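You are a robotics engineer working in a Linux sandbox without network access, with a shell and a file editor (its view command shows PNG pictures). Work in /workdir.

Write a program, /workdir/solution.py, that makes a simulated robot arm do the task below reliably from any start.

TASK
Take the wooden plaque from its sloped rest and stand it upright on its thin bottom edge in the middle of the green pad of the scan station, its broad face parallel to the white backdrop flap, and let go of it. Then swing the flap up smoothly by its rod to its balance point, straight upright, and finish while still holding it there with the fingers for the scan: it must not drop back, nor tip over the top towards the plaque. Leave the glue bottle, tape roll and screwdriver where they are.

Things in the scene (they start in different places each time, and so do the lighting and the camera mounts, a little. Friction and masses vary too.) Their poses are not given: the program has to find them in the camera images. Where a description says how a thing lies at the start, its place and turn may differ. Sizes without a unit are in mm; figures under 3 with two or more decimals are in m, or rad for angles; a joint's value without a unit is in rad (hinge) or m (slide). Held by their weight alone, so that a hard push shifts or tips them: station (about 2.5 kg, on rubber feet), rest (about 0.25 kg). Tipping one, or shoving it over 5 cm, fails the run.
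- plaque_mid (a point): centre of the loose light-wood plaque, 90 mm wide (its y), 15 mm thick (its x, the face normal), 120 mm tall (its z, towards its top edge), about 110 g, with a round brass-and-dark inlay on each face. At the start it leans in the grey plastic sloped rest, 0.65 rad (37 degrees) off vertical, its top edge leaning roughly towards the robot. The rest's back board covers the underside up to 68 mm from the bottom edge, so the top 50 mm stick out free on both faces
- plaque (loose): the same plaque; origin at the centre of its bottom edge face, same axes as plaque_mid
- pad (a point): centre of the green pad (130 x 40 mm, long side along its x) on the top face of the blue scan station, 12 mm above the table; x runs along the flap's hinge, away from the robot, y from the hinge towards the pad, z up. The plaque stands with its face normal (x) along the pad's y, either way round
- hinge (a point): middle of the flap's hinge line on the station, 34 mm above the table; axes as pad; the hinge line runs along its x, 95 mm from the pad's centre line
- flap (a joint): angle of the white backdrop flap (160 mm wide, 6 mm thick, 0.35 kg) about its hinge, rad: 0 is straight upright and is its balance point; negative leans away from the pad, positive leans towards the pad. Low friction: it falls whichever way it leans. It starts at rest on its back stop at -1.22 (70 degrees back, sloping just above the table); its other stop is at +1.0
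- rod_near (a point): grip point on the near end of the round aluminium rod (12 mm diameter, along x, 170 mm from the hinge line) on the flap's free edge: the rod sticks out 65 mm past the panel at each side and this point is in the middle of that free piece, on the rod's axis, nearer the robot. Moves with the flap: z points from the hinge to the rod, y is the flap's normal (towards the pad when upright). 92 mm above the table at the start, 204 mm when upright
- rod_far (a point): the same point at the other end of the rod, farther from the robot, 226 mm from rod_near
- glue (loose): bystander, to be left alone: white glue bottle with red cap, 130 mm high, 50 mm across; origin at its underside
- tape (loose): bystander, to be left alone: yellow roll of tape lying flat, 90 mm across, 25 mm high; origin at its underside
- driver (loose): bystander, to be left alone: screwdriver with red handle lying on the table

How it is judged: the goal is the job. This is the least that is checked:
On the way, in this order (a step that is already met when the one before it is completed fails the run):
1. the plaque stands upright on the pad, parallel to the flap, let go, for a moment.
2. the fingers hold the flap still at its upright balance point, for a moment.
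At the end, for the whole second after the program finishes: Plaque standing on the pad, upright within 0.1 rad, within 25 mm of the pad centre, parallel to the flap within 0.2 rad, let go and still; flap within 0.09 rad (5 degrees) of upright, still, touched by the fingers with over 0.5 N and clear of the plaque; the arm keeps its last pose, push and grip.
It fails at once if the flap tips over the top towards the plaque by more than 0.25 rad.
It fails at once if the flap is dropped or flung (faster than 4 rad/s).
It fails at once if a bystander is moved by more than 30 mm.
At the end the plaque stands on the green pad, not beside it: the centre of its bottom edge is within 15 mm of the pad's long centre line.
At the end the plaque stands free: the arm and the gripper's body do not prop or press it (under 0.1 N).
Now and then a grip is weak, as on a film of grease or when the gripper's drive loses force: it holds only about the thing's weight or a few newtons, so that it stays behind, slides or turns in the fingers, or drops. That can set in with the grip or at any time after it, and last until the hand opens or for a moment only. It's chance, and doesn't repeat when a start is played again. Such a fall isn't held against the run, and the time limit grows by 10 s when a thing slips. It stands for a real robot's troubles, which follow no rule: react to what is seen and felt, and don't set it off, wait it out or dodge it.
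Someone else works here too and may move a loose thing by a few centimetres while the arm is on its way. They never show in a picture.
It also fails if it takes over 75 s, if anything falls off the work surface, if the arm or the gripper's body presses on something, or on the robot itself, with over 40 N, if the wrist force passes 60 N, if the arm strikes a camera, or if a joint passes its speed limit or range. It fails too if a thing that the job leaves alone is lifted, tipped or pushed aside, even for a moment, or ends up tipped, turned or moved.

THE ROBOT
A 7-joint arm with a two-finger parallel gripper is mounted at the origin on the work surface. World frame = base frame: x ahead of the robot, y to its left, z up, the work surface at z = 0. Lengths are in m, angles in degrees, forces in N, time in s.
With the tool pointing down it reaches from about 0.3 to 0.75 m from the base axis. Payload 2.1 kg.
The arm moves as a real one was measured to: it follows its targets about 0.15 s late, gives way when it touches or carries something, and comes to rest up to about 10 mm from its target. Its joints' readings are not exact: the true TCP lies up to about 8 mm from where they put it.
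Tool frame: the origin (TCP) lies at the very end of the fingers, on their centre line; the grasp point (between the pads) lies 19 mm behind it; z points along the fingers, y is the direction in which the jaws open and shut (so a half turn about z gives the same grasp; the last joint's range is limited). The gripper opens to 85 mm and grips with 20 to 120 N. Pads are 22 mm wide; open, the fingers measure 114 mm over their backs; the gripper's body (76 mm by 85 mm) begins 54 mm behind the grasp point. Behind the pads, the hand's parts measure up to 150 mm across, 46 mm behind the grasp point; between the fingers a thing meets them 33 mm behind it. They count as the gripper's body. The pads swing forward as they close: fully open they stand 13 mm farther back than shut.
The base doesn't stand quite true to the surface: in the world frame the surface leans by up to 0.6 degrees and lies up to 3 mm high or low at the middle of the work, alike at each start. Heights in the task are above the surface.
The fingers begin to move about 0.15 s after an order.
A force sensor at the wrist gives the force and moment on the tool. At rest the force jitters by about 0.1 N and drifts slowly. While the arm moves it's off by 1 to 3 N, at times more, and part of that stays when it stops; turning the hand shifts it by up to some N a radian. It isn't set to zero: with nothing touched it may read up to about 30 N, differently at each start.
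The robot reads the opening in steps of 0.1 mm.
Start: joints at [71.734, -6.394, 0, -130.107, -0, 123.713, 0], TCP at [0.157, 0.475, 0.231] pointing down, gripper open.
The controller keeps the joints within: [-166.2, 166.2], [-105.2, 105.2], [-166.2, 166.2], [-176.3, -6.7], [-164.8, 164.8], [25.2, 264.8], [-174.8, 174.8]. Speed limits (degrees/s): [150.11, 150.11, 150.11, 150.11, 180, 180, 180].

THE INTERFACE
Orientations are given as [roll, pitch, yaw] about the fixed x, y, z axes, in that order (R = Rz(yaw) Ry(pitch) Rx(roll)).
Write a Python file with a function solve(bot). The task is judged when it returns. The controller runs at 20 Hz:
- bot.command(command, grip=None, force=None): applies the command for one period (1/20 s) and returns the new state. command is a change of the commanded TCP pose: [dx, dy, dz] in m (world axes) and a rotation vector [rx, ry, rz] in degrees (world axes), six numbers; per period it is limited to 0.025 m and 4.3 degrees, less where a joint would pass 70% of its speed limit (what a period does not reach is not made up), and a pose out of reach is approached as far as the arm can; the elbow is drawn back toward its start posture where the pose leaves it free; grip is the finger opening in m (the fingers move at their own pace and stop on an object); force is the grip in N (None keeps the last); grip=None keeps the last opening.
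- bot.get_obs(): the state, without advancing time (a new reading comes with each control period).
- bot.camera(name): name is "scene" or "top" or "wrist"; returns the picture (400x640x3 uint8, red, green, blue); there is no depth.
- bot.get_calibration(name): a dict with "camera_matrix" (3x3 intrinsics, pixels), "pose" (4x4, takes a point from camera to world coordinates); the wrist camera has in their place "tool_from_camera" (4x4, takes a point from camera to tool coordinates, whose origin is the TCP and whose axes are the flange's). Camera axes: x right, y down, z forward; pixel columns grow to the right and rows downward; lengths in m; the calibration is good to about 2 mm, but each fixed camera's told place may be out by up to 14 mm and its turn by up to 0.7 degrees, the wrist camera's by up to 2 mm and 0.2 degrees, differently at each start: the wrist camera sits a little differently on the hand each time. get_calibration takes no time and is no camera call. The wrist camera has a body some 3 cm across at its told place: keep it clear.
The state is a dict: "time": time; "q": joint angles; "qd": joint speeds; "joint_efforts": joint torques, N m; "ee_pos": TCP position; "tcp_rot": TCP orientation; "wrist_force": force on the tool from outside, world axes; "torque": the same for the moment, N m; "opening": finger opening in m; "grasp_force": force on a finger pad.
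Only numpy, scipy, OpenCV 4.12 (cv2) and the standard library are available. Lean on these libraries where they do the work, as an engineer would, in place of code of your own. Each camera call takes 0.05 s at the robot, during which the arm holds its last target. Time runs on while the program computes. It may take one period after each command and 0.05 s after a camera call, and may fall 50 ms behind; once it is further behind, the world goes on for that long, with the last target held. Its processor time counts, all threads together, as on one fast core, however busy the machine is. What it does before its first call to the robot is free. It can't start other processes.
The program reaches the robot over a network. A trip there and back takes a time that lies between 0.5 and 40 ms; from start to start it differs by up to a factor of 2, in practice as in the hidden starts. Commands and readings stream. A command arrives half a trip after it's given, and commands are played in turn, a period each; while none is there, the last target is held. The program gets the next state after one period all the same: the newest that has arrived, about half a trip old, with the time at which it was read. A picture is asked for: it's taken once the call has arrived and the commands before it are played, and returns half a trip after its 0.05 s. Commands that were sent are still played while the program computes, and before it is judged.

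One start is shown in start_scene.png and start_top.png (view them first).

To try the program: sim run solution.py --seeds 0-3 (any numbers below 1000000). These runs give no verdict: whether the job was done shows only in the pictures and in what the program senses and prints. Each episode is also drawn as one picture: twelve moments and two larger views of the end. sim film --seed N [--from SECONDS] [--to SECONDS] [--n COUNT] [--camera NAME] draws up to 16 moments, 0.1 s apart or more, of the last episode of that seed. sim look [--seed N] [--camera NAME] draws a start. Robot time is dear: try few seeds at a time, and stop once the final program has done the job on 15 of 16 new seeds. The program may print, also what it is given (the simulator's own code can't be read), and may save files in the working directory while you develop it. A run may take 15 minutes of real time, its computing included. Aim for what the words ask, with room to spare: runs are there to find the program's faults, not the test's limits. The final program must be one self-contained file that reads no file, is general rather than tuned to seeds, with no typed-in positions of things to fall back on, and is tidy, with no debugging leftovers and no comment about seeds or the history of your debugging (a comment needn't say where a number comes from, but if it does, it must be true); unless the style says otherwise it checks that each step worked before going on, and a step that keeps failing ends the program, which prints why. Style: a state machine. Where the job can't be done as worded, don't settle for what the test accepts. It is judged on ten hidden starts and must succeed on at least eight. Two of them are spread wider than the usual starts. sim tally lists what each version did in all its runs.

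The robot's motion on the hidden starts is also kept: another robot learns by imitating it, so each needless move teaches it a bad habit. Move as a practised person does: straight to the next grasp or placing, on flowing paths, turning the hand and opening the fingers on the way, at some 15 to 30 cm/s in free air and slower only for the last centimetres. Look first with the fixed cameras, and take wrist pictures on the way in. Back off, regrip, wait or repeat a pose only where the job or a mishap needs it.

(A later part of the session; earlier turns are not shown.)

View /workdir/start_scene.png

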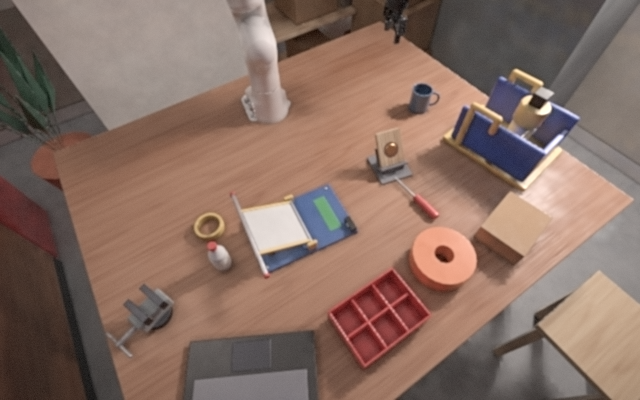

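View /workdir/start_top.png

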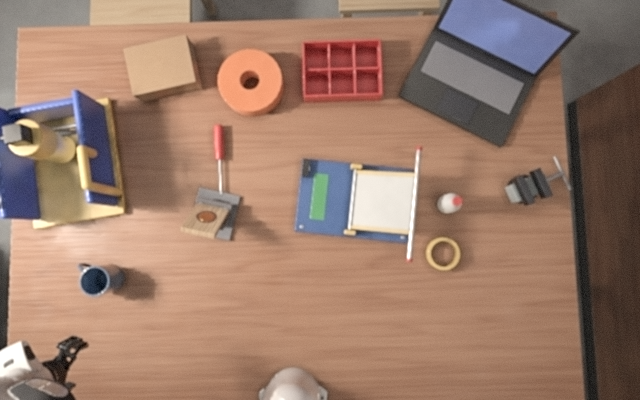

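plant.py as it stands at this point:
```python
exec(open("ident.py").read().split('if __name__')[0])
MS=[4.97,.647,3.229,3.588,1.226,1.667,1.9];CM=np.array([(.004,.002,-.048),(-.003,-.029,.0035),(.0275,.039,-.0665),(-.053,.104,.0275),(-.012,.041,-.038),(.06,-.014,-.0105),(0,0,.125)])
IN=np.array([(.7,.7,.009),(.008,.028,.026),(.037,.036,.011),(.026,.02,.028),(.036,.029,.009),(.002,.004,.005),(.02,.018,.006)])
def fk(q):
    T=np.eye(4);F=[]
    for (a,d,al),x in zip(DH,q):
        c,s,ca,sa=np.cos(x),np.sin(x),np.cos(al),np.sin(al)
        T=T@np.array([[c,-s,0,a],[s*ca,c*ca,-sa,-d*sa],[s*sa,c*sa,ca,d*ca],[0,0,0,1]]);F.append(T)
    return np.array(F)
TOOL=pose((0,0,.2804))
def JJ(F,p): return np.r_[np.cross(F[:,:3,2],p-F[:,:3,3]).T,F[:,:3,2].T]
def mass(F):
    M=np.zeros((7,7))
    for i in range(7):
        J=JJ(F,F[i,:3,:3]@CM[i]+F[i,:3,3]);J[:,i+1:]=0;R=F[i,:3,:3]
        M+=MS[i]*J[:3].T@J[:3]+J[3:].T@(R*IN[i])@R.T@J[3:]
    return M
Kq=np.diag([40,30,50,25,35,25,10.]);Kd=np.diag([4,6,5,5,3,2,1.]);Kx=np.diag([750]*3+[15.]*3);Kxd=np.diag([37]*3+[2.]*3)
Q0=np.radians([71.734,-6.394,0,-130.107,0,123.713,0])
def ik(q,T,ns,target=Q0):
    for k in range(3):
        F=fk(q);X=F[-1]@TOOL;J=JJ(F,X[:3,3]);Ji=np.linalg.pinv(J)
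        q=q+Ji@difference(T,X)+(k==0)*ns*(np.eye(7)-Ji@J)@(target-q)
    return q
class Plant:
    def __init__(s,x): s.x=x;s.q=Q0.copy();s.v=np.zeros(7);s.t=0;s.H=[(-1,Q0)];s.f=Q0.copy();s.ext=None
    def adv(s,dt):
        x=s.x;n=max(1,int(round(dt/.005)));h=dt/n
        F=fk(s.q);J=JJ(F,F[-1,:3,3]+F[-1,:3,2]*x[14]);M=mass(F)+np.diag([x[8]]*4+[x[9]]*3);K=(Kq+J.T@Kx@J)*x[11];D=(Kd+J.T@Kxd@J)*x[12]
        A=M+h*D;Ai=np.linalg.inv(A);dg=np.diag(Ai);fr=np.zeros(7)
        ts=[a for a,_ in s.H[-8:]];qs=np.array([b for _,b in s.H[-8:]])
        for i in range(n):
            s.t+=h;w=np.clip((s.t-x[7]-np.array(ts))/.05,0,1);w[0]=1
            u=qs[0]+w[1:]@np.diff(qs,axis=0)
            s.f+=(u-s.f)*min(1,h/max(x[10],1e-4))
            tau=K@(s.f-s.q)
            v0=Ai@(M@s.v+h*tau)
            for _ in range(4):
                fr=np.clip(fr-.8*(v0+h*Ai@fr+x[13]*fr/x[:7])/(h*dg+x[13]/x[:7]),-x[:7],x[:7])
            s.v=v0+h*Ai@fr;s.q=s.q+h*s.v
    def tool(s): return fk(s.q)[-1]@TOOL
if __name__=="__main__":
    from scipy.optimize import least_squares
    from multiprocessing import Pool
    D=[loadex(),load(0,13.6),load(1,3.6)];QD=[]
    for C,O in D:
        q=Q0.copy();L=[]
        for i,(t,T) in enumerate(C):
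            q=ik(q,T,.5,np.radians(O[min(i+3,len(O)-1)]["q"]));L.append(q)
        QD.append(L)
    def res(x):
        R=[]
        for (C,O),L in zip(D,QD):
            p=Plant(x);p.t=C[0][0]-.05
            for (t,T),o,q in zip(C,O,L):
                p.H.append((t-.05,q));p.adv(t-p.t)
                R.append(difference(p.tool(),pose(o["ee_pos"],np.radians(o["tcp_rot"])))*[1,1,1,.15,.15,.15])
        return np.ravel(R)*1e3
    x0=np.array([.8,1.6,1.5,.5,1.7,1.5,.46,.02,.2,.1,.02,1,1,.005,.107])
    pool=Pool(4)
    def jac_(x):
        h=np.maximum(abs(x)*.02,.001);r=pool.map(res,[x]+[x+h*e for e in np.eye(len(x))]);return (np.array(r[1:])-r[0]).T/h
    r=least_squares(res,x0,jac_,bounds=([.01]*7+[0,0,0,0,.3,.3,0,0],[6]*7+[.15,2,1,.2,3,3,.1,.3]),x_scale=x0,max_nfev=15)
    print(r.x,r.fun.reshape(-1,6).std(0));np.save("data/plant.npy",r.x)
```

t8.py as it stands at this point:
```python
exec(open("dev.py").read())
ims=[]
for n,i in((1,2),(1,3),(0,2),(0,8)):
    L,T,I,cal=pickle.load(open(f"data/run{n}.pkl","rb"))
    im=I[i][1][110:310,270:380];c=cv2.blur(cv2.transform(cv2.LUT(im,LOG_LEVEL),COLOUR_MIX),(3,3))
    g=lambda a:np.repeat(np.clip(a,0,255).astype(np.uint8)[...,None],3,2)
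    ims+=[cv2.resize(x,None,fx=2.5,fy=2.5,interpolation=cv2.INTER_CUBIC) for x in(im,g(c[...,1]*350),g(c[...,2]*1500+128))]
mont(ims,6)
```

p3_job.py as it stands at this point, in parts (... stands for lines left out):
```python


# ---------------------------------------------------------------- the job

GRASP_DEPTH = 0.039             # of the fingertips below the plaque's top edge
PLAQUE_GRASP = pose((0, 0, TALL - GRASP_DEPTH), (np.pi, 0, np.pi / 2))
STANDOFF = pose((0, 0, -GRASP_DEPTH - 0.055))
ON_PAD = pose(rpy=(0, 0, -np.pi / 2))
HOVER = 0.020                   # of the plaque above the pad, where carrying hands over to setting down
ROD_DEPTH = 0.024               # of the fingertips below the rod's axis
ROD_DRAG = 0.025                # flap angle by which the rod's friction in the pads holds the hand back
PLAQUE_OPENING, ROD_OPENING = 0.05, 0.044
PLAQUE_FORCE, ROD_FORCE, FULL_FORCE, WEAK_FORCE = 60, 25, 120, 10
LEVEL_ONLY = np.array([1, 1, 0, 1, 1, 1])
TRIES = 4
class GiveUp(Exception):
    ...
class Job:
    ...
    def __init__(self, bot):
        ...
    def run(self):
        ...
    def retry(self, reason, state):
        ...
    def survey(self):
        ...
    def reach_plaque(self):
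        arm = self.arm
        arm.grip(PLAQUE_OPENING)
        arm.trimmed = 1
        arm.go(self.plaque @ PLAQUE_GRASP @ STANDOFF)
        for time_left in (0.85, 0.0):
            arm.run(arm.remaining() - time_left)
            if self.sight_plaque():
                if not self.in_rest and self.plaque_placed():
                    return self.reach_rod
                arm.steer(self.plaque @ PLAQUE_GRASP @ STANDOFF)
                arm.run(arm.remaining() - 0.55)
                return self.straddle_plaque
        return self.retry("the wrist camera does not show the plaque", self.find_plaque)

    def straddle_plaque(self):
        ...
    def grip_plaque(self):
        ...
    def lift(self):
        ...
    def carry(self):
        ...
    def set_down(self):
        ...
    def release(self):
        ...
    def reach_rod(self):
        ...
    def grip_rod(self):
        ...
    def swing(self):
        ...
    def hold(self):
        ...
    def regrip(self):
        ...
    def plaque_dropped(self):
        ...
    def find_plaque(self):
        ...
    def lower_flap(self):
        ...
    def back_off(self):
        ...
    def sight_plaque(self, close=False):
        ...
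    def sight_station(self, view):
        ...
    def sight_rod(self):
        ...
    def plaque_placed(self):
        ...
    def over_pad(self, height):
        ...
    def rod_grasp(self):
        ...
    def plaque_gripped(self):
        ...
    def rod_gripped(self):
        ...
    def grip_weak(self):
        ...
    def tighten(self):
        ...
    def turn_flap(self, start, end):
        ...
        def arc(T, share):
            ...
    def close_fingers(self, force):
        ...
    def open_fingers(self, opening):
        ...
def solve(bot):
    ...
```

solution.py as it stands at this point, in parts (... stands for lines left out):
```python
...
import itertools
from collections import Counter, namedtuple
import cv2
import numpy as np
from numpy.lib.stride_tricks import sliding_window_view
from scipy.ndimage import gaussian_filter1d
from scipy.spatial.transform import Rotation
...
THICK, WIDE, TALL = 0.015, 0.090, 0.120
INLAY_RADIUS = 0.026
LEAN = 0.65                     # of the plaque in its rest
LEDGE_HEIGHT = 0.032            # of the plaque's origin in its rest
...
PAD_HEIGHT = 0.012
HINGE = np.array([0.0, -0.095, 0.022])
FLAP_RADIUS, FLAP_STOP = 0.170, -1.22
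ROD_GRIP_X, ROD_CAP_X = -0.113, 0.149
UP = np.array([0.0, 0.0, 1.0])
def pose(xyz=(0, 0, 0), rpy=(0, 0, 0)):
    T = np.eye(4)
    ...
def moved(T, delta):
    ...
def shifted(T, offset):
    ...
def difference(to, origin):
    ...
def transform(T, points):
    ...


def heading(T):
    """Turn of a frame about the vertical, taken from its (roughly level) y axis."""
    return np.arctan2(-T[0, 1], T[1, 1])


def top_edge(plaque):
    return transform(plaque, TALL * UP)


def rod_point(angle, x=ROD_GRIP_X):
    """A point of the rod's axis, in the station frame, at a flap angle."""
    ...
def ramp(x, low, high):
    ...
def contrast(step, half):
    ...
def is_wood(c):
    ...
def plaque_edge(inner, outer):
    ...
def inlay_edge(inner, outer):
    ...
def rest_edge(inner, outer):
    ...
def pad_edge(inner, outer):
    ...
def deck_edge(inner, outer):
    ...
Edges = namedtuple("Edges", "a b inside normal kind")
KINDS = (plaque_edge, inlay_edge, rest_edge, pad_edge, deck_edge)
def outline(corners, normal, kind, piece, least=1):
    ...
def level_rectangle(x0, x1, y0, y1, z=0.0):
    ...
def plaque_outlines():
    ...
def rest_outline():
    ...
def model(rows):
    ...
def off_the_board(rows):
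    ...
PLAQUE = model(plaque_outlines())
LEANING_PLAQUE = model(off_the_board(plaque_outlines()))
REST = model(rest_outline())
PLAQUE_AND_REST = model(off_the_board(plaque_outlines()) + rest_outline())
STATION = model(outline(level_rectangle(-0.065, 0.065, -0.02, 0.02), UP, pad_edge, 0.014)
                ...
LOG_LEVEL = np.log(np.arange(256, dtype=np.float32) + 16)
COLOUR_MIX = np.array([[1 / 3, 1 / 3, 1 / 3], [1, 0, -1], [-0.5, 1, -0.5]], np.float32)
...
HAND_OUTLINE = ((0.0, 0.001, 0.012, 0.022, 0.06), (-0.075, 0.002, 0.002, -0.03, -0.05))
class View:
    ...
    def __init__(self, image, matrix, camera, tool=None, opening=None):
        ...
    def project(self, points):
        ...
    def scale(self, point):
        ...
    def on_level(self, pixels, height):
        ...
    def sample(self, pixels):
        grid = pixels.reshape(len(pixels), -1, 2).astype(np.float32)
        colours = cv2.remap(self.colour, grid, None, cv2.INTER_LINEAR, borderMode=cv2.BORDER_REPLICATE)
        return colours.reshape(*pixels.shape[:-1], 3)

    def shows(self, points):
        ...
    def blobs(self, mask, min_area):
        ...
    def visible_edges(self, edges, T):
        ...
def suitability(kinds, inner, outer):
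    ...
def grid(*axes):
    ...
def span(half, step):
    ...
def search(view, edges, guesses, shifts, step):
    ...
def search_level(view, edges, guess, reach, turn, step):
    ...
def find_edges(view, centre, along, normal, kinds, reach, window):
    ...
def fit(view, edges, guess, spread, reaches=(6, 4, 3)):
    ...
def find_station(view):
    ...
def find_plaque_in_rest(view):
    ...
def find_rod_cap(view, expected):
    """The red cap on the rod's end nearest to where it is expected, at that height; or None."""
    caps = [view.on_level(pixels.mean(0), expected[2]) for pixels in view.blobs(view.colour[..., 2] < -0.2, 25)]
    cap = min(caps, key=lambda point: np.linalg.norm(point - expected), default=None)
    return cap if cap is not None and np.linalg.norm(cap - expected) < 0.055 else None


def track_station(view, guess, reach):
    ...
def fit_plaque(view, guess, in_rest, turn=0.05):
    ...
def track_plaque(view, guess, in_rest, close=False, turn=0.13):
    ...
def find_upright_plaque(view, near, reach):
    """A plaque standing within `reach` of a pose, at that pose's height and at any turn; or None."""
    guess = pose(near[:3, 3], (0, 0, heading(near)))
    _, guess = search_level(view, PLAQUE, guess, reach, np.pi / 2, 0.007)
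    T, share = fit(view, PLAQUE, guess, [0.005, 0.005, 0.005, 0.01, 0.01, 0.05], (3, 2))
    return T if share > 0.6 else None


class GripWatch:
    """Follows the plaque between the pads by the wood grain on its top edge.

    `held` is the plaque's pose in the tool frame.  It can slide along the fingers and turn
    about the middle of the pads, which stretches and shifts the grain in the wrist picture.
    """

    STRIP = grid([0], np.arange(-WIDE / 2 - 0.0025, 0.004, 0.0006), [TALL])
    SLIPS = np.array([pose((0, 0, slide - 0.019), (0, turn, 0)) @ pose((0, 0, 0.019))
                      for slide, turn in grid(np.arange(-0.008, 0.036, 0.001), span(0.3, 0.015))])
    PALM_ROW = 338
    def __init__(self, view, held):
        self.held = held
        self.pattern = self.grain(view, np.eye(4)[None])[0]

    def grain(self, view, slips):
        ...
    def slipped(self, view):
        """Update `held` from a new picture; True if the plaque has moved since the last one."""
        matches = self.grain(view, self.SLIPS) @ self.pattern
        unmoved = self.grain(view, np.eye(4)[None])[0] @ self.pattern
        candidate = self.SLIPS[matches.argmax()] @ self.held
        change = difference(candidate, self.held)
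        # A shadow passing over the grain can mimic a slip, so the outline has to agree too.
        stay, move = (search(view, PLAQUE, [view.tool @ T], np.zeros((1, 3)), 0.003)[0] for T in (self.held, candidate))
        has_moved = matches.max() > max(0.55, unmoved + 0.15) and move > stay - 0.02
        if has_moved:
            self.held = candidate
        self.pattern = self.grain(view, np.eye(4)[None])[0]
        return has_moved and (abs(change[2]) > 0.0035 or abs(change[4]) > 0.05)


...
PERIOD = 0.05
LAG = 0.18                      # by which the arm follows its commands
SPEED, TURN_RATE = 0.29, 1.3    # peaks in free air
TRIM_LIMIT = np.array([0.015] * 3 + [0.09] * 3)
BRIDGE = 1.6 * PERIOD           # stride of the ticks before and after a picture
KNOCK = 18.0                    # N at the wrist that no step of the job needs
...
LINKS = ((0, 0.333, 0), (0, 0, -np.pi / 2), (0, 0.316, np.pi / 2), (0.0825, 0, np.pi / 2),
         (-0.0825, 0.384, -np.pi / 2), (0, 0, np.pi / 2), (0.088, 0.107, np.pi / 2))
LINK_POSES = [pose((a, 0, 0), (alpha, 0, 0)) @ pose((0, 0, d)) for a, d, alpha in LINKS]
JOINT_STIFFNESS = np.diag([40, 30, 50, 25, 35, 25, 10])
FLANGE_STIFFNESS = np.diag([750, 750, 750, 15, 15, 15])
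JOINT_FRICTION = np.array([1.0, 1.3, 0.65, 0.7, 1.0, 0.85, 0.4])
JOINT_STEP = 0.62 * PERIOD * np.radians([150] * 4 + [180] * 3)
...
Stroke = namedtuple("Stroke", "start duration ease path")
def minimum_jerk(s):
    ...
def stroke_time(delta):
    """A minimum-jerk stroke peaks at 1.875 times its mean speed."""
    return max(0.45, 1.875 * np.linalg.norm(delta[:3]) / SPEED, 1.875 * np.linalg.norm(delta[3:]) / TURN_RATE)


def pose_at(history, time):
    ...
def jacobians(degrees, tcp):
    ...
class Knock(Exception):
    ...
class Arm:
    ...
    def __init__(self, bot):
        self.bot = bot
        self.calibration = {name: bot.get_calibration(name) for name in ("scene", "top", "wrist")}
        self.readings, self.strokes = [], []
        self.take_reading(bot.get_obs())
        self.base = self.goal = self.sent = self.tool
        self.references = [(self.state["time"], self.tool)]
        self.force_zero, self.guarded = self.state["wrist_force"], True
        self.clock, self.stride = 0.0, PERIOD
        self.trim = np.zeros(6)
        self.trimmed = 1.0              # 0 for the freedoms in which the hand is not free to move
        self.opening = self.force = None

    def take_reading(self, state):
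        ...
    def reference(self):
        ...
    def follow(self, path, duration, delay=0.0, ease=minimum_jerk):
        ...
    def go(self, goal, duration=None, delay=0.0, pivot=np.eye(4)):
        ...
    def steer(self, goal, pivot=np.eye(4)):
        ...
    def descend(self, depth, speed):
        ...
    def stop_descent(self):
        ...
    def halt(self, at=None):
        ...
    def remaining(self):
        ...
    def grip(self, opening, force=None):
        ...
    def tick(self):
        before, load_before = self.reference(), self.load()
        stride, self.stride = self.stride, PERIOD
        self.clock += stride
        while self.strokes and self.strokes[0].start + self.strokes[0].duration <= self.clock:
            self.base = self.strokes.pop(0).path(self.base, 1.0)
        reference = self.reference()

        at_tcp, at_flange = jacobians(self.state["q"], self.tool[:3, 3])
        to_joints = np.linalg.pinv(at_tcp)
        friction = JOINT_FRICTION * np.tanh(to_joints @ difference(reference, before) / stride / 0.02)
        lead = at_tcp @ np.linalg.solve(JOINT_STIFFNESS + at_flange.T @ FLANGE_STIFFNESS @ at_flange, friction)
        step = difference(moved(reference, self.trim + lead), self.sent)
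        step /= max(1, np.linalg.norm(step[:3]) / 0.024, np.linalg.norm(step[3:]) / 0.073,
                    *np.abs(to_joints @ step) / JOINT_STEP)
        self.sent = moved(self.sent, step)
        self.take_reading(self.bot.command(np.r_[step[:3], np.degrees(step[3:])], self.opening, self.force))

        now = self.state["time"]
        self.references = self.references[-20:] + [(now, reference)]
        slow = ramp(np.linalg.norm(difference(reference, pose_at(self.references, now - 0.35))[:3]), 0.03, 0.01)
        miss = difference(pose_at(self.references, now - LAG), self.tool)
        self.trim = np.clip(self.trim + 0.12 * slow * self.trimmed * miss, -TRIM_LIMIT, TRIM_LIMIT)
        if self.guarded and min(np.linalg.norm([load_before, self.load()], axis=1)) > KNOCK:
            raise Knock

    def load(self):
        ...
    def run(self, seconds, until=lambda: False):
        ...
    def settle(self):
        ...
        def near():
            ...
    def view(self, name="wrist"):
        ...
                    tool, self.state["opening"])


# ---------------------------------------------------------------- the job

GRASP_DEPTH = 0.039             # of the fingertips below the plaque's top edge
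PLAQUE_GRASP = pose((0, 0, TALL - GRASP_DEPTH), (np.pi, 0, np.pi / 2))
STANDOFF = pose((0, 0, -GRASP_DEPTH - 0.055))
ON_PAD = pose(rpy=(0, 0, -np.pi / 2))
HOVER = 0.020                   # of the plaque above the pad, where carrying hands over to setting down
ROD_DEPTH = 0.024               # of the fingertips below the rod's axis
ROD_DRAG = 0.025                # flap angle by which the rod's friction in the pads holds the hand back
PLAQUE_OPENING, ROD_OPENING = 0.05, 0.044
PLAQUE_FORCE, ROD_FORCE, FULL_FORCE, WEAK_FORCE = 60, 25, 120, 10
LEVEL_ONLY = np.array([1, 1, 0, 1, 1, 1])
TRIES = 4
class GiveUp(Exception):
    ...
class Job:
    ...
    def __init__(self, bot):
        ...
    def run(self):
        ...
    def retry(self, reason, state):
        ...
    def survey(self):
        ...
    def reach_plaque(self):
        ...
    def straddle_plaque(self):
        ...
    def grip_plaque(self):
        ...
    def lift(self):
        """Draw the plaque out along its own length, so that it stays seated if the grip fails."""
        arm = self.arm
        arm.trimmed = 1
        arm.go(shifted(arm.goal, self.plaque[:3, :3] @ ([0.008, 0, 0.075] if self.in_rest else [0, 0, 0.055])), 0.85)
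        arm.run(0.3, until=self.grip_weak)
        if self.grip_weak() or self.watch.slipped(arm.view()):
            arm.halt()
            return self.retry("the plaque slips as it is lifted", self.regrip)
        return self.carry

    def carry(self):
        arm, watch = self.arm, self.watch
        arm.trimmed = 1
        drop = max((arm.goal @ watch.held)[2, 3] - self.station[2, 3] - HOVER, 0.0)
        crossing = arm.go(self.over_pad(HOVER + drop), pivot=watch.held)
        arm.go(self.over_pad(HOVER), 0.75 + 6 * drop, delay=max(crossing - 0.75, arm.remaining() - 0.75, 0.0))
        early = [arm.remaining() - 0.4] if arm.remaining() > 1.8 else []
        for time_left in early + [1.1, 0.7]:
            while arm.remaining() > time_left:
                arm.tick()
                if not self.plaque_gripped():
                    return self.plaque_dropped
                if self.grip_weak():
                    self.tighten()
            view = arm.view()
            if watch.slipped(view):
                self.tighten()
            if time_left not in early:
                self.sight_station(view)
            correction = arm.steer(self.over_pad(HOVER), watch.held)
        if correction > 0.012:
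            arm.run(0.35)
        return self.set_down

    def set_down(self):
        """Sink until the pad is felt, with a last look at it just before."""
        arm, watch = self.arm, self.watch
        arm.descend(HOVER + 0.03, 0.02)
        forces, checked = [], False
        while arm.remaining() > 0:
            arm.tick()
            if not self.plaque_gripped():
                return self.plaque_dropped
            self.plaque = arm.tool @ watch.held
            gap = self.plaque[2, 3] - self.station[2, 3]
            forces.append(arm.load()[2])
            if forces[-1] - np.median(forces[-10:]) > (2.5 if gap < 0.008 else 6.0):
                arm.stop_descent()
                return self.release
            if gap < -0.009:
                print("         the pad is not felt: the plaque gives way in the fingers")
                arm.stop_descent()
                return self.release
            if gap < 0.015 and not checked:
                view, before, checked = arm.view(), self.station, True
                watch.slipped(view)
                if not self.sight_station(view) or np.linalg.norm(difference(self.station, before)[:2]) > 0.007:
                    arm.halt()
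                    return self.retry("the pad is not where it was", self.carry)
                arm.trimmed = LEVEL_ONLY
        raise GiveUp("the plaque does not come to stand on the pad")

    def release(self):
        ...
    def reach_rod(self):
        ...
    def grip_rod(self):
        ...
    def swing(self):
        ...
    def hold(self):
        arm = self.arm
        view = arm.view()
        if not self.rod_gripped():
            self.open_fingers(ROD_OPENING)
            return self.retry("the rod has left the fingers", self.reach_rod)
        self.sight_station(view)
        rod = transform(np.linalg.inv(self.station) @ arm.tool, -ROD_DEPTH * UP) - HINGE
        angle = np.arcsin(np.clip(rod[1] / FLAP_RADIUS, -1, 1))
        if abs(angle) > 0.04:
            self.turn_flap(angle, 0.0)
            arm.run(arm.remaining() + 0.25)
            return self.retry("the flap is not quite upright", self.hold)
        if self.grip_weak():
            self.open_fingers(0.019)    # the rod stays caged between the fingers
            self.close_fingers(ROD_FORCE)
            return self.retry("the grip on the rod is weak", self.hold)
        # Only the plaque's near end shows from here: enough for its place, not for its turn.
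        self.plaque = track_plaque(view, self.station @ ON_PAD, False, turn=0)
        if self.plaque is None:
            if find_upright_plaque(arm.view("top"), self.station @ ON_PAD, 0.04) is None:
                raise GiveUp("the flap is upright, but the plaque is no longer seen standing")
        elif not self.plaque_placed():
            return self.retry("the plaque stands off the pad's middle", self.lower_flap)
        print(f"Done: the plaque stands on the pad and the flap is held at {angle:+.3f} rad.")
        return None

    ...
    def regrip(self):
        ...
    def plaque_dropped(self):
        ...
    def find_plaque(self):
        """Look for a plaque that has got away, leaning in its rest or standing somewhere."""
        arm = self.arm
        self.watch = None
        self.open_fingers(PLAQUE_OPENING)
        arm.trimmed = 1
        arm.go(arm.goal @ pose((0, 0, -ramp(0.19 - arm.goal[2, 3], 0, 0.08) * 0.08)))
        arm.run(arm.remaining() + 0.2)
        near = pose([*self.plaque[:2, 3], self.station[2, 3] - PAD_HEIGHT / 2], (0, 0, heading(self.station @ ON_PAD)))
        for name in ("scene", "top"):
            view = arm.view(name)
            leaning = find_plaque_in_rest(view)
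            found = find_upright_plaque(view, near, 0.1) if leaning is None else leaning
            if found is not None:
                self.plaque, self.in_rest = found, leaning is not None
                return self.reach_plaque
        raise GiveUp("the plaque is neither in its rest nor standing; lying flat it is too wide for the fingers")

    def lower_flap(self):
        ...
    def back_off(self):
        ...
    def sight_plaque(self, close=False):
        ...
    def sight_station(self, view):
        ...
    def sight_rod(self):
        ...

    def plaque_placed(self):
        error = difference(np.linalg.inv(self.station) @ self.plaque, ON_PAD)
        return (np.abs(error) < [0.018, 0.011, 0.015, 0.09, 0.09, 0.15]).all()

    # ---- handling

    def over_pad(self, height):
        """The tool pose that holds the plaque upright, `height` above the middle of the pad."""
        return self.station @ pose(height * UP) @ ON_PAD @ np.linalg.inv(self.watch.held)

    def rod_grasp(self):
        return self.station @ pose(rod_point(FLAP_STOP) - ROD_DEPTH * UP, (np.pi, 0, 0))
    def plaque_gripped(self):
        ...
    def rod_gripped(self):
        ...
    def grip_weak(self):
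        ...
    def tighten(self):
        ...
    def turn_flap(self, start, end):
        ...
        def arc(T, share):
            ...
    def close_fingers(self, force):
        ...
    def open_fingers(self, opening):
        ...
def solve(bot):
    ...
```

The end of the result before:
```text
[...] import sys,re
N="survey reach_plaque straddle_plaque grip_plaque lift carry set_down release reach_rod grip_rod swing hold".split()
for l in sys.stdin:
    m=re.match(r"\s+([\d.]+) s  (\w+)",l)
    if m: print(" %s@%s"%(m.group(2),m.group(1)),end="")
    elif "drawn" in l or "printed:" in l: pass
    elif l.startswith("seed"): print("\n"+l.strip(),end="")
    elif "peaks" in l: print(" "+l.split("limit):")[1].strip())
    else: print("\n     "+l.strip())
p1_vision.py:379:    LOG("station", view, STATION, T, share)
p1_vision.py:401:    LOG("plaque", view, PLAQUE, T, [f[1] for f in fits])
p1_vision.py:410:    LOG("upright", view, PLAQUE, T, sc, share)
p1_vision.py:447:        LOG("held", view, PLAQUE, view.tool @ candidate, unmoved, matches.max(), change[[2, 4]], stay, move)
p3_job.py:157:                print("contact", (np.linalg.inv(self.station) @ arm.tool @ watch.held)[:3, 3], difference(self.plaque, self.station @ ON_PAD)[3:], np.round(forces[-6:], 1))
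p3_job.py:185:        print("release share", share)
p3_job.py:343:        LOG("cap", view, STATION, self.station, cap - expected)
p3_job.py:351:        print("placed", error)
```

```bash
cd /workdir && cat > t16.py <<'E'
exec(open('plant.py').read().split('\nif __name__')[0])
np.set_printoptions(precision=0,suppress=True)
def ik2(q,T,w,lam):
    for k in range(3):
        F=fk(q);X=F[-1]@TOOL;J=JJ(F,X[:3,3]);Ji=J.T@np.linalg.inv(J@J.T+lam*np.eye(6))
        q=q+Ji@difference(T,X)+(k==0)*(np.eye(7)-np.linalg.pinv(J)@J)@(w*(Q0-q))
    return q
R={}
for n in (7,9,10,14,16,19,20,22,25,28,12,24):
    L,T,I,cal=pickle.load(open(f"data/run{n}.pkl","rb"));t1=[x[6] for x in L if x[0]=="held"][0]
    Q=np.array([o["q"] for *_,o in T]);t=np.array([o["time"] for *_,o in T]);k=np.searchsorted(t,t1-.6)
    for nm,w in dict(none=0,all=1,q3=np.eye(7)[2],q123=np.r_[1,1,1,0,0,0,0],q234=np.r_[0,1,1,1,0,0,0]).items():
      for g in ((0,) if nm=="none" else (.01,.03,.1,.3)):
        q=Q0.copy()
        for *_,o in T[:k+1]: q=ik2(q,pose(o["ee_pos"],np.radians(o["tcp_rot"])),w*g,1e-4)
        R.setdefault((nm,g),[]).append(np.degrees(q)[4]-Q[k][4])
for k,v in R.items(): print(k,np.array(v))
print(cal["wrist"]["tool_from_camera"]*1000)
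P=[]
for n in range(4,32):
    L,T,I,cal=pickle.load(open(f"data/run{n}.pkl","rb"));X=[x for x in L if x[0]=="station"][0][4];P.append([*X[:2,3]*1e3,heading(X)*100])
print(np.min(P,0),np.max(P,0))
E
python3 t16.py
```

```text
('none', 0) [ 0. -0. -0. -0. -1. -0. -1. -0. -0. -1.  1.  0.]
('all', 0.01) [ 0. -0. -0. -0. -1. -0. -1. -1. -0. -2.  1.  1.]
('all', 0.03) [ 0. -0. -0. -0. -1. -0. -2. -1. -0. -2.  2.  1.]
('all', 0.1) [ 0. -0. -0. -0. -1. -0. -1. -1. -0. -1.  2.  2.]
('all', 0.3) [ 0. -0. -0. -0. -1. -0. -1. -1. -0. -1.  3.  2.]
('q3', 0.01) [ 0. -0. -0. -0. -1. -0. -1. -0. -0. -1.  1. -0.]
('q3', 0.03) [ 0. -0. -0. -0. -0. -0. -1. -0. -0. -0. -0. -1.]
('q3', 0.1) [ 0.  0.  0.  0. -0.  0. -0. -0.  0.  0. -1. -1.]
('q3', 0.3) [ 0.  0.  0.  0. -0.  0. -0.  0.  0.  1. -1. -2.]
('q123', 0.01) [ 0. -0. -0. -0. -1. -0. -2. -1. -0. -2.  1.  0.]
('q123', 0.03) [ 0. -0. -0. -0. -2. -1. -3. -1. -0. -2.  2.  0.]
('q123', 0.1) [ 0. -1. -0. -0. -2. -1. -3. -1. -0. -2.  2.  0.]
('q123', 0.3) [ 0. -1. -0. -0. -2. -1. -3. -1. -0. -2.  2.  0.]
('q234', 0.01) [ 0. -0. -0. -0. -1. -0. -1. -0. -0. -1.  1. -0.]
('q234', 0.03) [ 0. -0. -0. -0. -0. -0. -1. -0. -0. -0. -0. -1.]
('q234', 0.1) [ 0.  0.  0.  0. -0.  0. -0. -0.  0.  0. -1. -1.]
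('q234', 0.3) [-0.  0.  0.  0. -0.  0. -0. -0.  0.  0. -1. -2.]
[[    0.   961.   277.   -70.]
 [-1000.     1.    -1.     1.]
 [   -1.  -277.   961.  -143.]
 [    0.     0.     0.  1000.]]
[ 469. -143.  -27.] [631. 104.  17.]
```

```bash
cd /workdir && cat > wide2.py <<'E'
exec(open('plant.py').read().split('\nif __name__')[0])
from multiprocessing import Pool
np.set_printoptions(precision=0,suppress=True,linewidth=200)
def ik2(q,T,w=np.eye(7)[2]*.1,lam=1e-4):
    for k in range(3):
        F=fk(q);X=F[-1]@TOOL;J=JJ(F,X[:3,3]);Ji=J.T@np.linalg.inv(J@J.T+lam*np.eye(6))
        q=q+Ji@difference(T,X)+(k==0)*(np.eye(7)-np.linalg.pinv(J)@J)@(w*(Q0-q))
    return q
lo=np.array([-166,-105,-166,-176,-164,25,-174]);hi=np.array([166,105,166,-7,164,264,174])
def one(a):
    k,mode=a
    rng=np.random.default_rng(k)
    P=pose((rng.uniform(.40,.63),rng.uniform(.14,.42),.035),(0,-.65,rng.uniform(-.3,.55)));S=pose((rng.uniform(.42,.68),rng.uniform(-.18,.12),.012),(0,0,rng.uniform(-.45,.4)))
    rel=heading(P)-np.arctan2(P[1,3],P[0,3])
    sk=[0,np.clip(.6*(rel+.35),0,.3),np.clip(.6*(rel+.3),0,.35)][mode]
    G=pose((0,0,.1),(np.pi,0,np.pi/2))@pose(rpy=(0,-sk,0))@pose((0,0,.019))
    if k==0 and mode==1: print(sk,(P@G)[:3,2]*100,(P@pose((0,0,.1),(np.pi,0,np.pi/2)))[:3,2]*100)
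    rod=lambda a,h:S@pose(rod_point(a)+UP*(h-.024),(np.pi,0,0))
    q=Q0.copy();T=fk(q)[-1]@TOOL;m=999;sp=0;er=0;j=0
    for X in [P@G@pose((0,0,-.094)),P@G,P@pose((0,0,.075))@G,S@pose((0,0,.08),(0,0,-np.pi/2))@G,S@pose(rpy=(0,0,-np.pi/2))@G,S@pose((0,0,.07),rpy=(0,0,-np.pi/2))@G,rod(-1.22,.09),rod(-1.22,0),rod(0,0)]:
        d=difference(X,T);n=int(max(stroke_time(d),.8)*20)
        for i in range(1,n+1):
            q2=ik2(q,moved(T,d*minimum_jerk(i/n)));sp=max(sp,(np.degrees(abs(q2-q))*20/([150]*4+[180]*3)).max());q=q2;g=np.degrees(q);mm=np.minimum(g-lo,hi-g)
            if mm.min()<m: m=mm.min();j=mm.argmin()+1
        T=X;er=max(er,np.linalg.norm(difference(X,fk(q)[-1]@TOOL)[:3]))
    return (m,j,sp*100,er*1e3,P[0,3]*1e3,P[1,3]*1e3,rel*100,sk*100,S[0,3]*1e3)
for mode in range(3):
    out=np.array(Pool(4).map(one,[(k,mode) for k in range(200)]))
    print("mode",mode,"bad",((out[:,0]<5)|(out[:,2]>70)).sum());print(out[out[:,0].argsort()[:5]]);print(out[(-out[:,2]).argsort()[:5]],out[:,3].max())
E
OMP_NUM_THREADS=1 python3 wide2.py
```

```text
mode 0 bad 56
[[-294.    4. 2715.    0.  578.  263.    0.    0.  601.]
 [ -81.    6.  186.    0.  617.  283.   10.    0.  441.]
 [ -81.    6.  233.    0.  620.  198.    9.    0.  459.]
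 [ -31.    7.  378.    0.  608.  159.    2.    0.  543.]
 [ -17.    4.  126.    0.  408.  164.   -2.    0.  498.]]
[[-294.    4. 2715.    0.  578.  263.    0.    0.  601.]
 [ -31.    7.  378.    0.  608.  159.    2.    0.  543.]
 [  -7.    4.  263.    0.  416.  205.  -21.    0.  632.]
 [   0.    4.  258.    0.  460.  224.   -6.    0.  444.]
 [  -1.    4.  253.    0.  442.  252.   -6.    0.  525.]] 0.1820443450373573
0.0 [ 58. -16. -80.] [ 58. -16. -80.]
mode 1 bad 27
[[-12.   4. 162.   0. 408. 164.  -2.  20. 498.]
 [-11.   4. 143.   0. 405. 170. -15.  12. 670.]
 [ -5.   4.  36.   0. 496. 302. -73.   0. 439.]
 [ -4.   4.  92.   0. 416. 205. -21.   8. 632.]
 [ -4.   4.  88.   0. 420. 206.  -8.  16. 571.]]
[[-12.   4. 162.   0. 408. 164.  -2.  20. 498.]
 [-11.   4. 143.   0. 405. 170. -15.  12. 670.]
 [ -4.   4.  92.   0. 416. 205. -21.   8. 632.]
 [ -4.   4.  88.   0. 420. 206.  -8.  16. 571.]
 [  8.   4.  79.   0. 522. 163.  24.  30. 590.]] 0.0004416344928768123
mode 2 bad 28
[[-77.   6. 375.   0. 408. 164.  -2.  17. 498.]
 [-12.   4. 228.   0. 405. 170. -15.   9. 670.]
 [ -5.   4.  36.   0. 496. 302. -73.   0. 439.]
 [ -5.   4. 121.   0. 416. 205. -21.   5. 632.]
 [ -5.   4. 113.   0. 420. 206.  -8.  13. 571.]]
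[[-77.   6. 375.   0. 408. 164.  -2.  17. 498.]
 [-12.   4. 228.   0. 405. 170. -15.   9. 670.]
 [ -5.   4. 121.   0. 416. 205. -21.   5. 632.]
 [ -5.   4. 113.   0. 420. 206.  -8.  13. 571.]
 [ -3.   4.  94.   0. 435. 187. -28.   1. 591.]] 0.0009125703804495145
```

```bash
cd /workdir && sed -i 's/rng.uniform(.40,.63)/rng.uniform(.425,.62)/; s/rng.uniform(.42,.68)/rng.uniform(.47,.68)/; s/sk=\[.*\]\[mode\]/sk=[np.clip(.6*(rel+.35),0,.3),np.clip(.6*(rel+.45),0,.3),np.clip(.6*(rel+.45),0,.38)][mode]/' wide2.py && OMP_NUM_THREADS=1 python3 wide2.py; grep -n "PLAQUE_GRASP" p3_job.py
```

```text
mode 0 bad 14
[[ -6.   4.  91.   0. 432. 164.   0.  21. 533.]
 [ -5.   4.  94.   0. 429. 170. -13.  13. 672.]
 [  0.   4.  72.   0. 439. 205. -19.  10. 641.]
 [  0.   4.  68.   0. 442. 206.  -6.  18. 592.]
 [  1.   4.  60.   0. 456. 140. -41.   0. 547.]]
[[ -5.   4.  94.   0. 429. 170. -13.  13. 672.]
 [ -6.   4.  91.   0. 432. 164.   0.  21. 533.]
 [  9.   4.  78.   0. 529. 163.  24.  30. 607.]
 [  0.   4.  72.   0. 439. 205. -19.  10. 641.]
 [  0.   4.  68.   0. 442. 206.  -6.  18. 592.]] 0.0003467429555833344
0.0 [ 58. -16. -80.] [ 58. -16. -80.]
mode 1 bad 12
[[ -5.   4.  68.   0. 432. 164.   0.  27. 533.]
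 [ -4.   4.  67.   0. 429. 170. -13.  19. 672.]
 [  1.   4.  55.   0. 442. 206.  -6.  24. 592.]
 [  2.   4.  56.   0. 439. 205. -19.  16. 641.]
 [  2.   4.  56.   0. 456. 140. -41.   2. 547.]]
[[  9.   4.  78.   0. 529. 163.  24.  30. 607.]
 [ -5.   4.  68.   0. 432. 164.   0.  27. 533.]
 [ -4.   4.  67.   0. 429. 170. -13.  19. 672.]
 [ 21.   4.  62.   0. 426. 401. -39.   4. 540.]
 [ 12.   4.  61.   0. 567. 145.  28.  30. 622.]] 2.0711436336330842e-05
mode 2 bad 11
[[ -5.   4.  68.   0. 432. 164.   0.  27. 533.]
 [ -4.   4.  67.   0. 429. 170. -13.  19. 672.]
 [  1.   4.  55.   0. 442. 206.  -6.  24. 592.]
 [  2.   4.  56.   0. 439. 205. -19.  16. 641.]
 [  2.   4.  56.   0. 456. 140. -41.   2. 547.]]
[[ -5.   4.  68.   0. 432. 164.   0.  27. 533.]
 [ -4.   4.  67.   0. 429. 170. -13.  19. 672.]
 [ 21.   4.  62.   0. 426. 401. -39.   4. 540.]
 [ 10.   4.  59.   0. 529. 163.  24.  38. 607.]
 [  2.   4.  56.   0. 439. 205. -19.  16. 641.]] 2.0711436336330842e-05
6:PLAQUE_GRASP = pose((0, 0, TALL - GRASP_DEPTH), (np.pi, 0, np.pi / 2))
72:        arm.go(self.plaque @ PLAQUE_GRASP @ STANDOFF)
78:                arm.steer(self.plaque @ PLAQUE_GRASP @ STANDOFF)
85:        arm.go(self.plaque @ PLAQUE_GRASP, 1.3)
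94:            arm.steer(self.plaque @ PLAQUE_GRASP)
104:        nominal = np.linalg.inv(PLAQUE_GRASP)
267:            arm.run(arm.go(self.plaque @ PLAQUE_GRASP, 0.9) + LAG, until=lambda: np.linalg.norm(arm.load() - load) > 4)
273:        arm.go(self.plaque @ PLAQUE_GRASP)
```

```bash
cd /workdir && cp solution.py old_solution.txt && cat > edit1.py <<'E'
s=open('solution.py').read()
def rep(a,b,n=1):
    global s
    assert s.count(a)==n,(a,s.count(a));s=s.replace(a,b)
rep('''        grid = pixels.reshape(len(pixels), -1, 2).astype(np.float32)
        colours = cv2.remap(self.colour, grid,''','''        rows = pixels.reshape(len(pixels), -1, 2).astype(np.float32)
        colours = cv2.remap(self.colour, rows,''')
rep('''    caps = [view.on_level(pixels.mean(0), expected[2]) for pixels in view.blobs(view.colour[..., 2] < -0.2, 25)]
''','''    red = view.colour[..., 2] < -0.2
    caps = [view.on_level(pixels.mean(0), expected[2]) for pixels in view.blobs(red, 25)]
''')
rep('''It can slide along the fingers and turn
    about the middle''','''It can slide along its own length and turn
    about the middle''')
rep('''    SLIPS = np.array([pose((0, 0, slide - 0.019), (0, turn, 0)) @ pose((0, 0, 0.019))
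                      for slide, turn in grid(np.arange(-0.008, 0.036, 0.001), span(0.3, 0.015))])
''','''    SLIDES, ANGLES = grid(np.arange(-0.008, 0.036, 0.001), span(0.3, 0.015)).T
    TURNS = np.array([turned_in_pads(angle) for angle in ANGLES])
''')
rep('''        self.held = held
        self.pattern =''','''        self.held = held
        self.slips = self.TURNS.copy()
        self.slips[:, :3, 3] -= np.outer(self.SLIDES, held[:3, 2])
        self.pattern =''')
rep('self.SLIPS','self.slips',2)
rep('''def top_edge(plaque):''','''def turned_in_pads(angle):
    """A turn of the tool frame about the line through the middles of the two pads."""
    return pose((0, 0, -0.019), (0, angle, 0)) @ pose((0, 0, 0.019))


def top_edge(plaque):''')
rep('''        stay, move = (search(view, PLAQUE, [view.tool @ T], np.zeros((1, 3)), 0.003)[0] for T in (self.held, candidate))
''','''        stay, move = (search(view, PLAQUE, [view.tool @ T], np.zeros((1, 3)), 0.003)[0]
                      for T in (self.held, candidate))
''')
rep('''    return max(0.45, 1.875 * np.linalg.norm(delta[:3]) / SPEED, 1.875 * np.linalg.norm(delta[3:]) / TURN_RATE)''',
'''    return max(0.45, 1.875 * max(np.linalg.norm(delta[:3]) / SPEED, np.linalg.norm(delta[3:]) / TURN_RATE))''')
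rep('''        lead = at_tcp @ np.linalg.solve(JOINT_STIFFNESS + at_flange.T @ FLANGE_STIFFNESS @ at_flange, friction)
''','''        stiffness = JOINT_STIFFNESS + at_flange.T @ FLANGE_STIFFNESS @ at_flange
        lead = at_tcp @ np.linalg.solve(stiffness, friction)
''')
rep('''        slow = ramp(np.linalg.norm(difference(reference, pose_at(self.references, now - 0.35))[:3]), 0.03, 0.01)
''','''        travel = np.linalg.norm(difference(reference, pose_at(self.references, now - 0.35))[:3])
''')
rep('''        self.trim = np.clip(self.trim + 0.12 * slow * self.trimmed * miss, -TRIM_LIMIT, TRIM_LIMIT)
''','''        gain = 0.12 * ramp(travel, 0.03, 0.01) * self.trimmed
        self.trim = np.clip(self.trim + gain * miss, -TRIM_LIMIT, TRIM_LIMIT)
''')
rep('''        self.trimmed = 1.0              # 0 for the freedoms in which the hand is not free to move''',
'''        self.trimmed = 1                # 1 for the freedoms to trim, 0 for those that a contact holds''')
rep('''        arm.go(shifted(arm.goal, self.plaque[:3, :3] @ ([0.008, 0, 0.075] if self.in_rest else [0, 0, 0.055])), 0.85)
''','''        way_out = [0.008, 0, 0.075] if self.in_rest else [0, 0, 0.055]
        arm.go(shifted(arm.goal, self.plaque[:3, :3] @ way_out), 0.85)
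''')
rep('''        arm.go(self.over_pad(HOVER), 0.75 + 6 * drop, delay=max(crossing - 0.75, arm.remaining() - 0.75, 0.0))
''','''        arm.go(self.over_pad(HOVER), 0.75 + 6 * drop, delay=max(crossing, arm.remaining(), 0.75) - 0.75)
''')
rep('''                if not self.sight_station(view) or np.linalg.norm(difference(self.station, before)[:2]) > 0.007:
''','''                seen = self.sight_station(view)
                if not seen or np.linalg.norm(difference(self.station, before)[:2]) > 0.007:
''')
rep('''        near = pose([*self.plaque[:2, 3], self.station[2, 3] - PAD_HEIGHT / 2], (0, 0, heading(self.station @ ON_PAD)))
''','''        near = pose([*self.plaque[:2, 3], self.station[2, 3] - PAD_HEIGHT / 2],
                    (0, 0, heading(self.station @ ON_PAD)))
''')
rep('''        raise GiveUp("the plaque is neither in its rest nor standing; lying flat it is too wide for the fingers")''',
'''        raise GiveUp("the plaque is neither in its rest nor standing; lying flat it is too wide to grip")''')
rep('self.plaque @ PLAQUE_GRASP @ STANDOFF','self.plaque_standoff()',2)
rep('self.plaque @ PLAQUE_GRASP','self.plaque_grasp()',4)
rep('''        nominal = np.linalg.inv(PLAQUE_GRASP)
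''','''        nominal = np.linalg.inv(self.plaque_grasp()) @ self.plaque
''')
rep('''STANDOFF = pose((0, 0, -GRASP_DEPTH - 0.055))
''','''STANDOFF = GRASP_DEPTH + 0.055
''')
rep('''    def over_pad(self, height):''','''    def plaque_grasp(self):
        """The tool pose that grips the plaque's top edge.

        Where the plaque leans straight at the robot, the hand would line up with the forearm and
        the wrist would whirl round; there the hand comes in a little from the side.
        """
        off_line = heading(self.plaque) - np.arctan2(self.plaque[1, 3], self.plaque[0, 3])
        slant = 0.3 * ramp(off_line, -0.45, 0.05) if self.in_rest else 0.0
        return self.plaque @ PLAQUE_GRASP @ turned_in_pads(-slant)

    def plaque_standoff(self):
        """Where the last, straight approach begins; near the base, more upright to spare the elbow."""
        upright = 0.15 * ramp(np.hypot(*self.plaque[:2, 3]), 0.53, 0.45) if self.in_rest else 0.0
        return self.plaque_grasp() @ pose((0, 0, -STANDOFF), (upright, 0, 0))

    def over_pad(self, height):''')
rep('''        print(f"Done: the plaque stands on the pad and the flap is held at {angle:+.3f} rad.")''',
'''        print(f"Done: the plaque stands on the pad and the flap is held at {angle:+.3f} rad.")''')
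open('solution.py','w').write(s)
E
python3 edit1.py; awk 'length>110{print FILENAME":"NR}' solution.py
python3 - <<'E'
exec(open('/workdir/solution.py').read())
class J(Job):
    def __init__(s): s.in_rest=True
j=J();j.plaque=pose((.43,.16,.03),(0,-.65,.3));print(j.plaque_grasp()[:3,2],j.plaque_standoff()[:3,2])
E
sed -i 's/sk=\[.*\]\[mode\]/sk=.3*ramp(rel,-.45,.05);up=[0,.15,.2][mode]*ramp(np.hypot(*P[:2,3]),.53,.45)/; s/P@G@pose((0,0,-.094))/P@G@pose((0,0,-.094),(up,0,0))/; s/P@pose((0,0,.075))@G/P@pose((0,0,.045))@G/' wide2.py;  OMP_NUM_THREADS=1 python3 wide2.py; cat judge.py
```

```text
[ 0.63126869 -0.04974529 -0.77396721] [ 0.52442695 -0.08061533 -0.84763055]
mode 0 bad 12
[[ -5.   4.  68.   0. 432. 164.   0.  27. 533.]
 [ -4.   4.  67.   0. 429. 170. -13.  19. 672.]
 [  1.   4.  55.   0. 442. 206.  -6.  24. 592.]
 [  2.   4.  56.   0. 439. 205. -19.  16. 641.]
 [  2.   4.  56.   0. 456. 140. -41.   2. 547.]]
[[  9.   4.  79.   0. 529. 163.  24.  30. 607.]
 [ -5.   4.  68.   0. 432. 164.   0.  27. 533.]
 [ -4.   4.  67.   0. 429. 170. -13.  19. 672.]
 [ 12.   4.  63.   0. 567. 145.  28.  30. 622.]
 [ 21.   4.  62.   0. 426. 401. -39.   4. 540.]] 1.8464117066634103e-06
0.0 [ 58. -16. -80.] [ 58. -16. -80.]
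mode 1 bad 11
[[ -2.   4. 105.   0. 432. 164.   0.  27. 533.]
 [ -1.   4. 104.   0. 429. 170. -13.  19. 672.]
 [  2.   4.  35.   0. 506. 302. -72.   0. 486.]
 [  2.   4.  79.   0. 442. 206.  -6.  24. 592.]
 [  3.   4.  80.   0. 439. 205. -19.  16. 641.]]
[[ -2.   4. 105.   0. 432. 164.   0.  27. 533.]
 [ -1.   4. 104.   0. 429. 170. -13.  19. 672.]
 [  3.   4.  81.   0. 456. 140. -41.   2. 547.]
 [  3.   4.  80.   0. 439. 205. -19.  16. 641.]
 [  9.   4.  79.   0. 529. 163.  24.  30. 607.]] 1.8464117066634103e-06
mode 2 bad 14
[[ -1.   4. 118.   0. 432. 164.   0.  27. 533.]
 [  0.   4. 117.   0. 429. 170. -13.  19. 672.]
 [  2.   4.  35.   0. 506. 302. -72.   0. 486.]
 [  3.   4.  87.   0. 442. 206.  -6.  24. 592.]
 [  3.   4.  88.   0. 439. 205. -19.  16. 641.]]
[[ -1.   4. 118.   0. 432. 164.   0.  27. 533.]
 [  0.   4. 117.   0. 429. 170. -13.  19. 672.]
 [  4.   4.  91.   0. 456. 140. -41.   2. 547.]
 [  3.   4.  88.   0. 439. 205. -19.  16. 641.]
 [  3.   4.  87.   0. 442. 206.  -6.  24. 592.]] 1.8507787230088125e-06
exec(open("dev.py").read());LOG=lambda *a:0
np.set_printoptions(precision=1)
ims=[]
for n in sys.argv[1:]:
    L,T,I,cal=pickle.load(open(f"data/run{n}.pkl","rb"));S0=[x[4] for x in L if x[0]=="station"]
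    out=""
    for name,im,o in I[-3:-1]:
        v=View(im,cal[name]["camera_matrix"],cal[name]["pose"])
        if not S0: continue
        g=pose([*S0[-1][:2,3],.012],(0,0,heading(S0[-1])))
        S,sh=fit(v,STATION,search_level(v,STATION,g,.04,0,.004)[1],[.005,.005,.0005,0,0,.05],(4,3,2))
        bl=[p.mean(0) for p in v.blobs(v.colour[...,2]<-.12,4)];A=np.arange(-1.25,.3,.005)
        px=v.project(transform(S,[rod_point(a,.149) for a in A]));d=np.linalg.norm(px[:,None]-np.array(bl),axis=2).min(1)
        Pq,s2=fit(v,PLAQUE,search_level(v,PLAQUE,S@pose(rpy=(0,0,-np.pi/2)),.03,.13,.004)[1],[.005,.005,.001,.02,.02,.05],(3,2));R=np.linalg.inv(S)@Pq
        out+=" | %s flap %+.3f (%.1fpx) plaque %s yaw %+.2f (%.2f)"%(name,A[d.argmin()],d.min(),R[:2,3]*1e3,heading(R)+np.pi/2,s2)
        ims.append(draw(im,v,[],2,(v.project(transform(S,[0,-.06,.06])),300,280)));cv2.putText(ims[-1],n,(5,20),0,.7,(255,255,255),2)
    print(n,out,"gf %.0f"%I[-1][2]["grasp_force"])
mont(ims,6)
```

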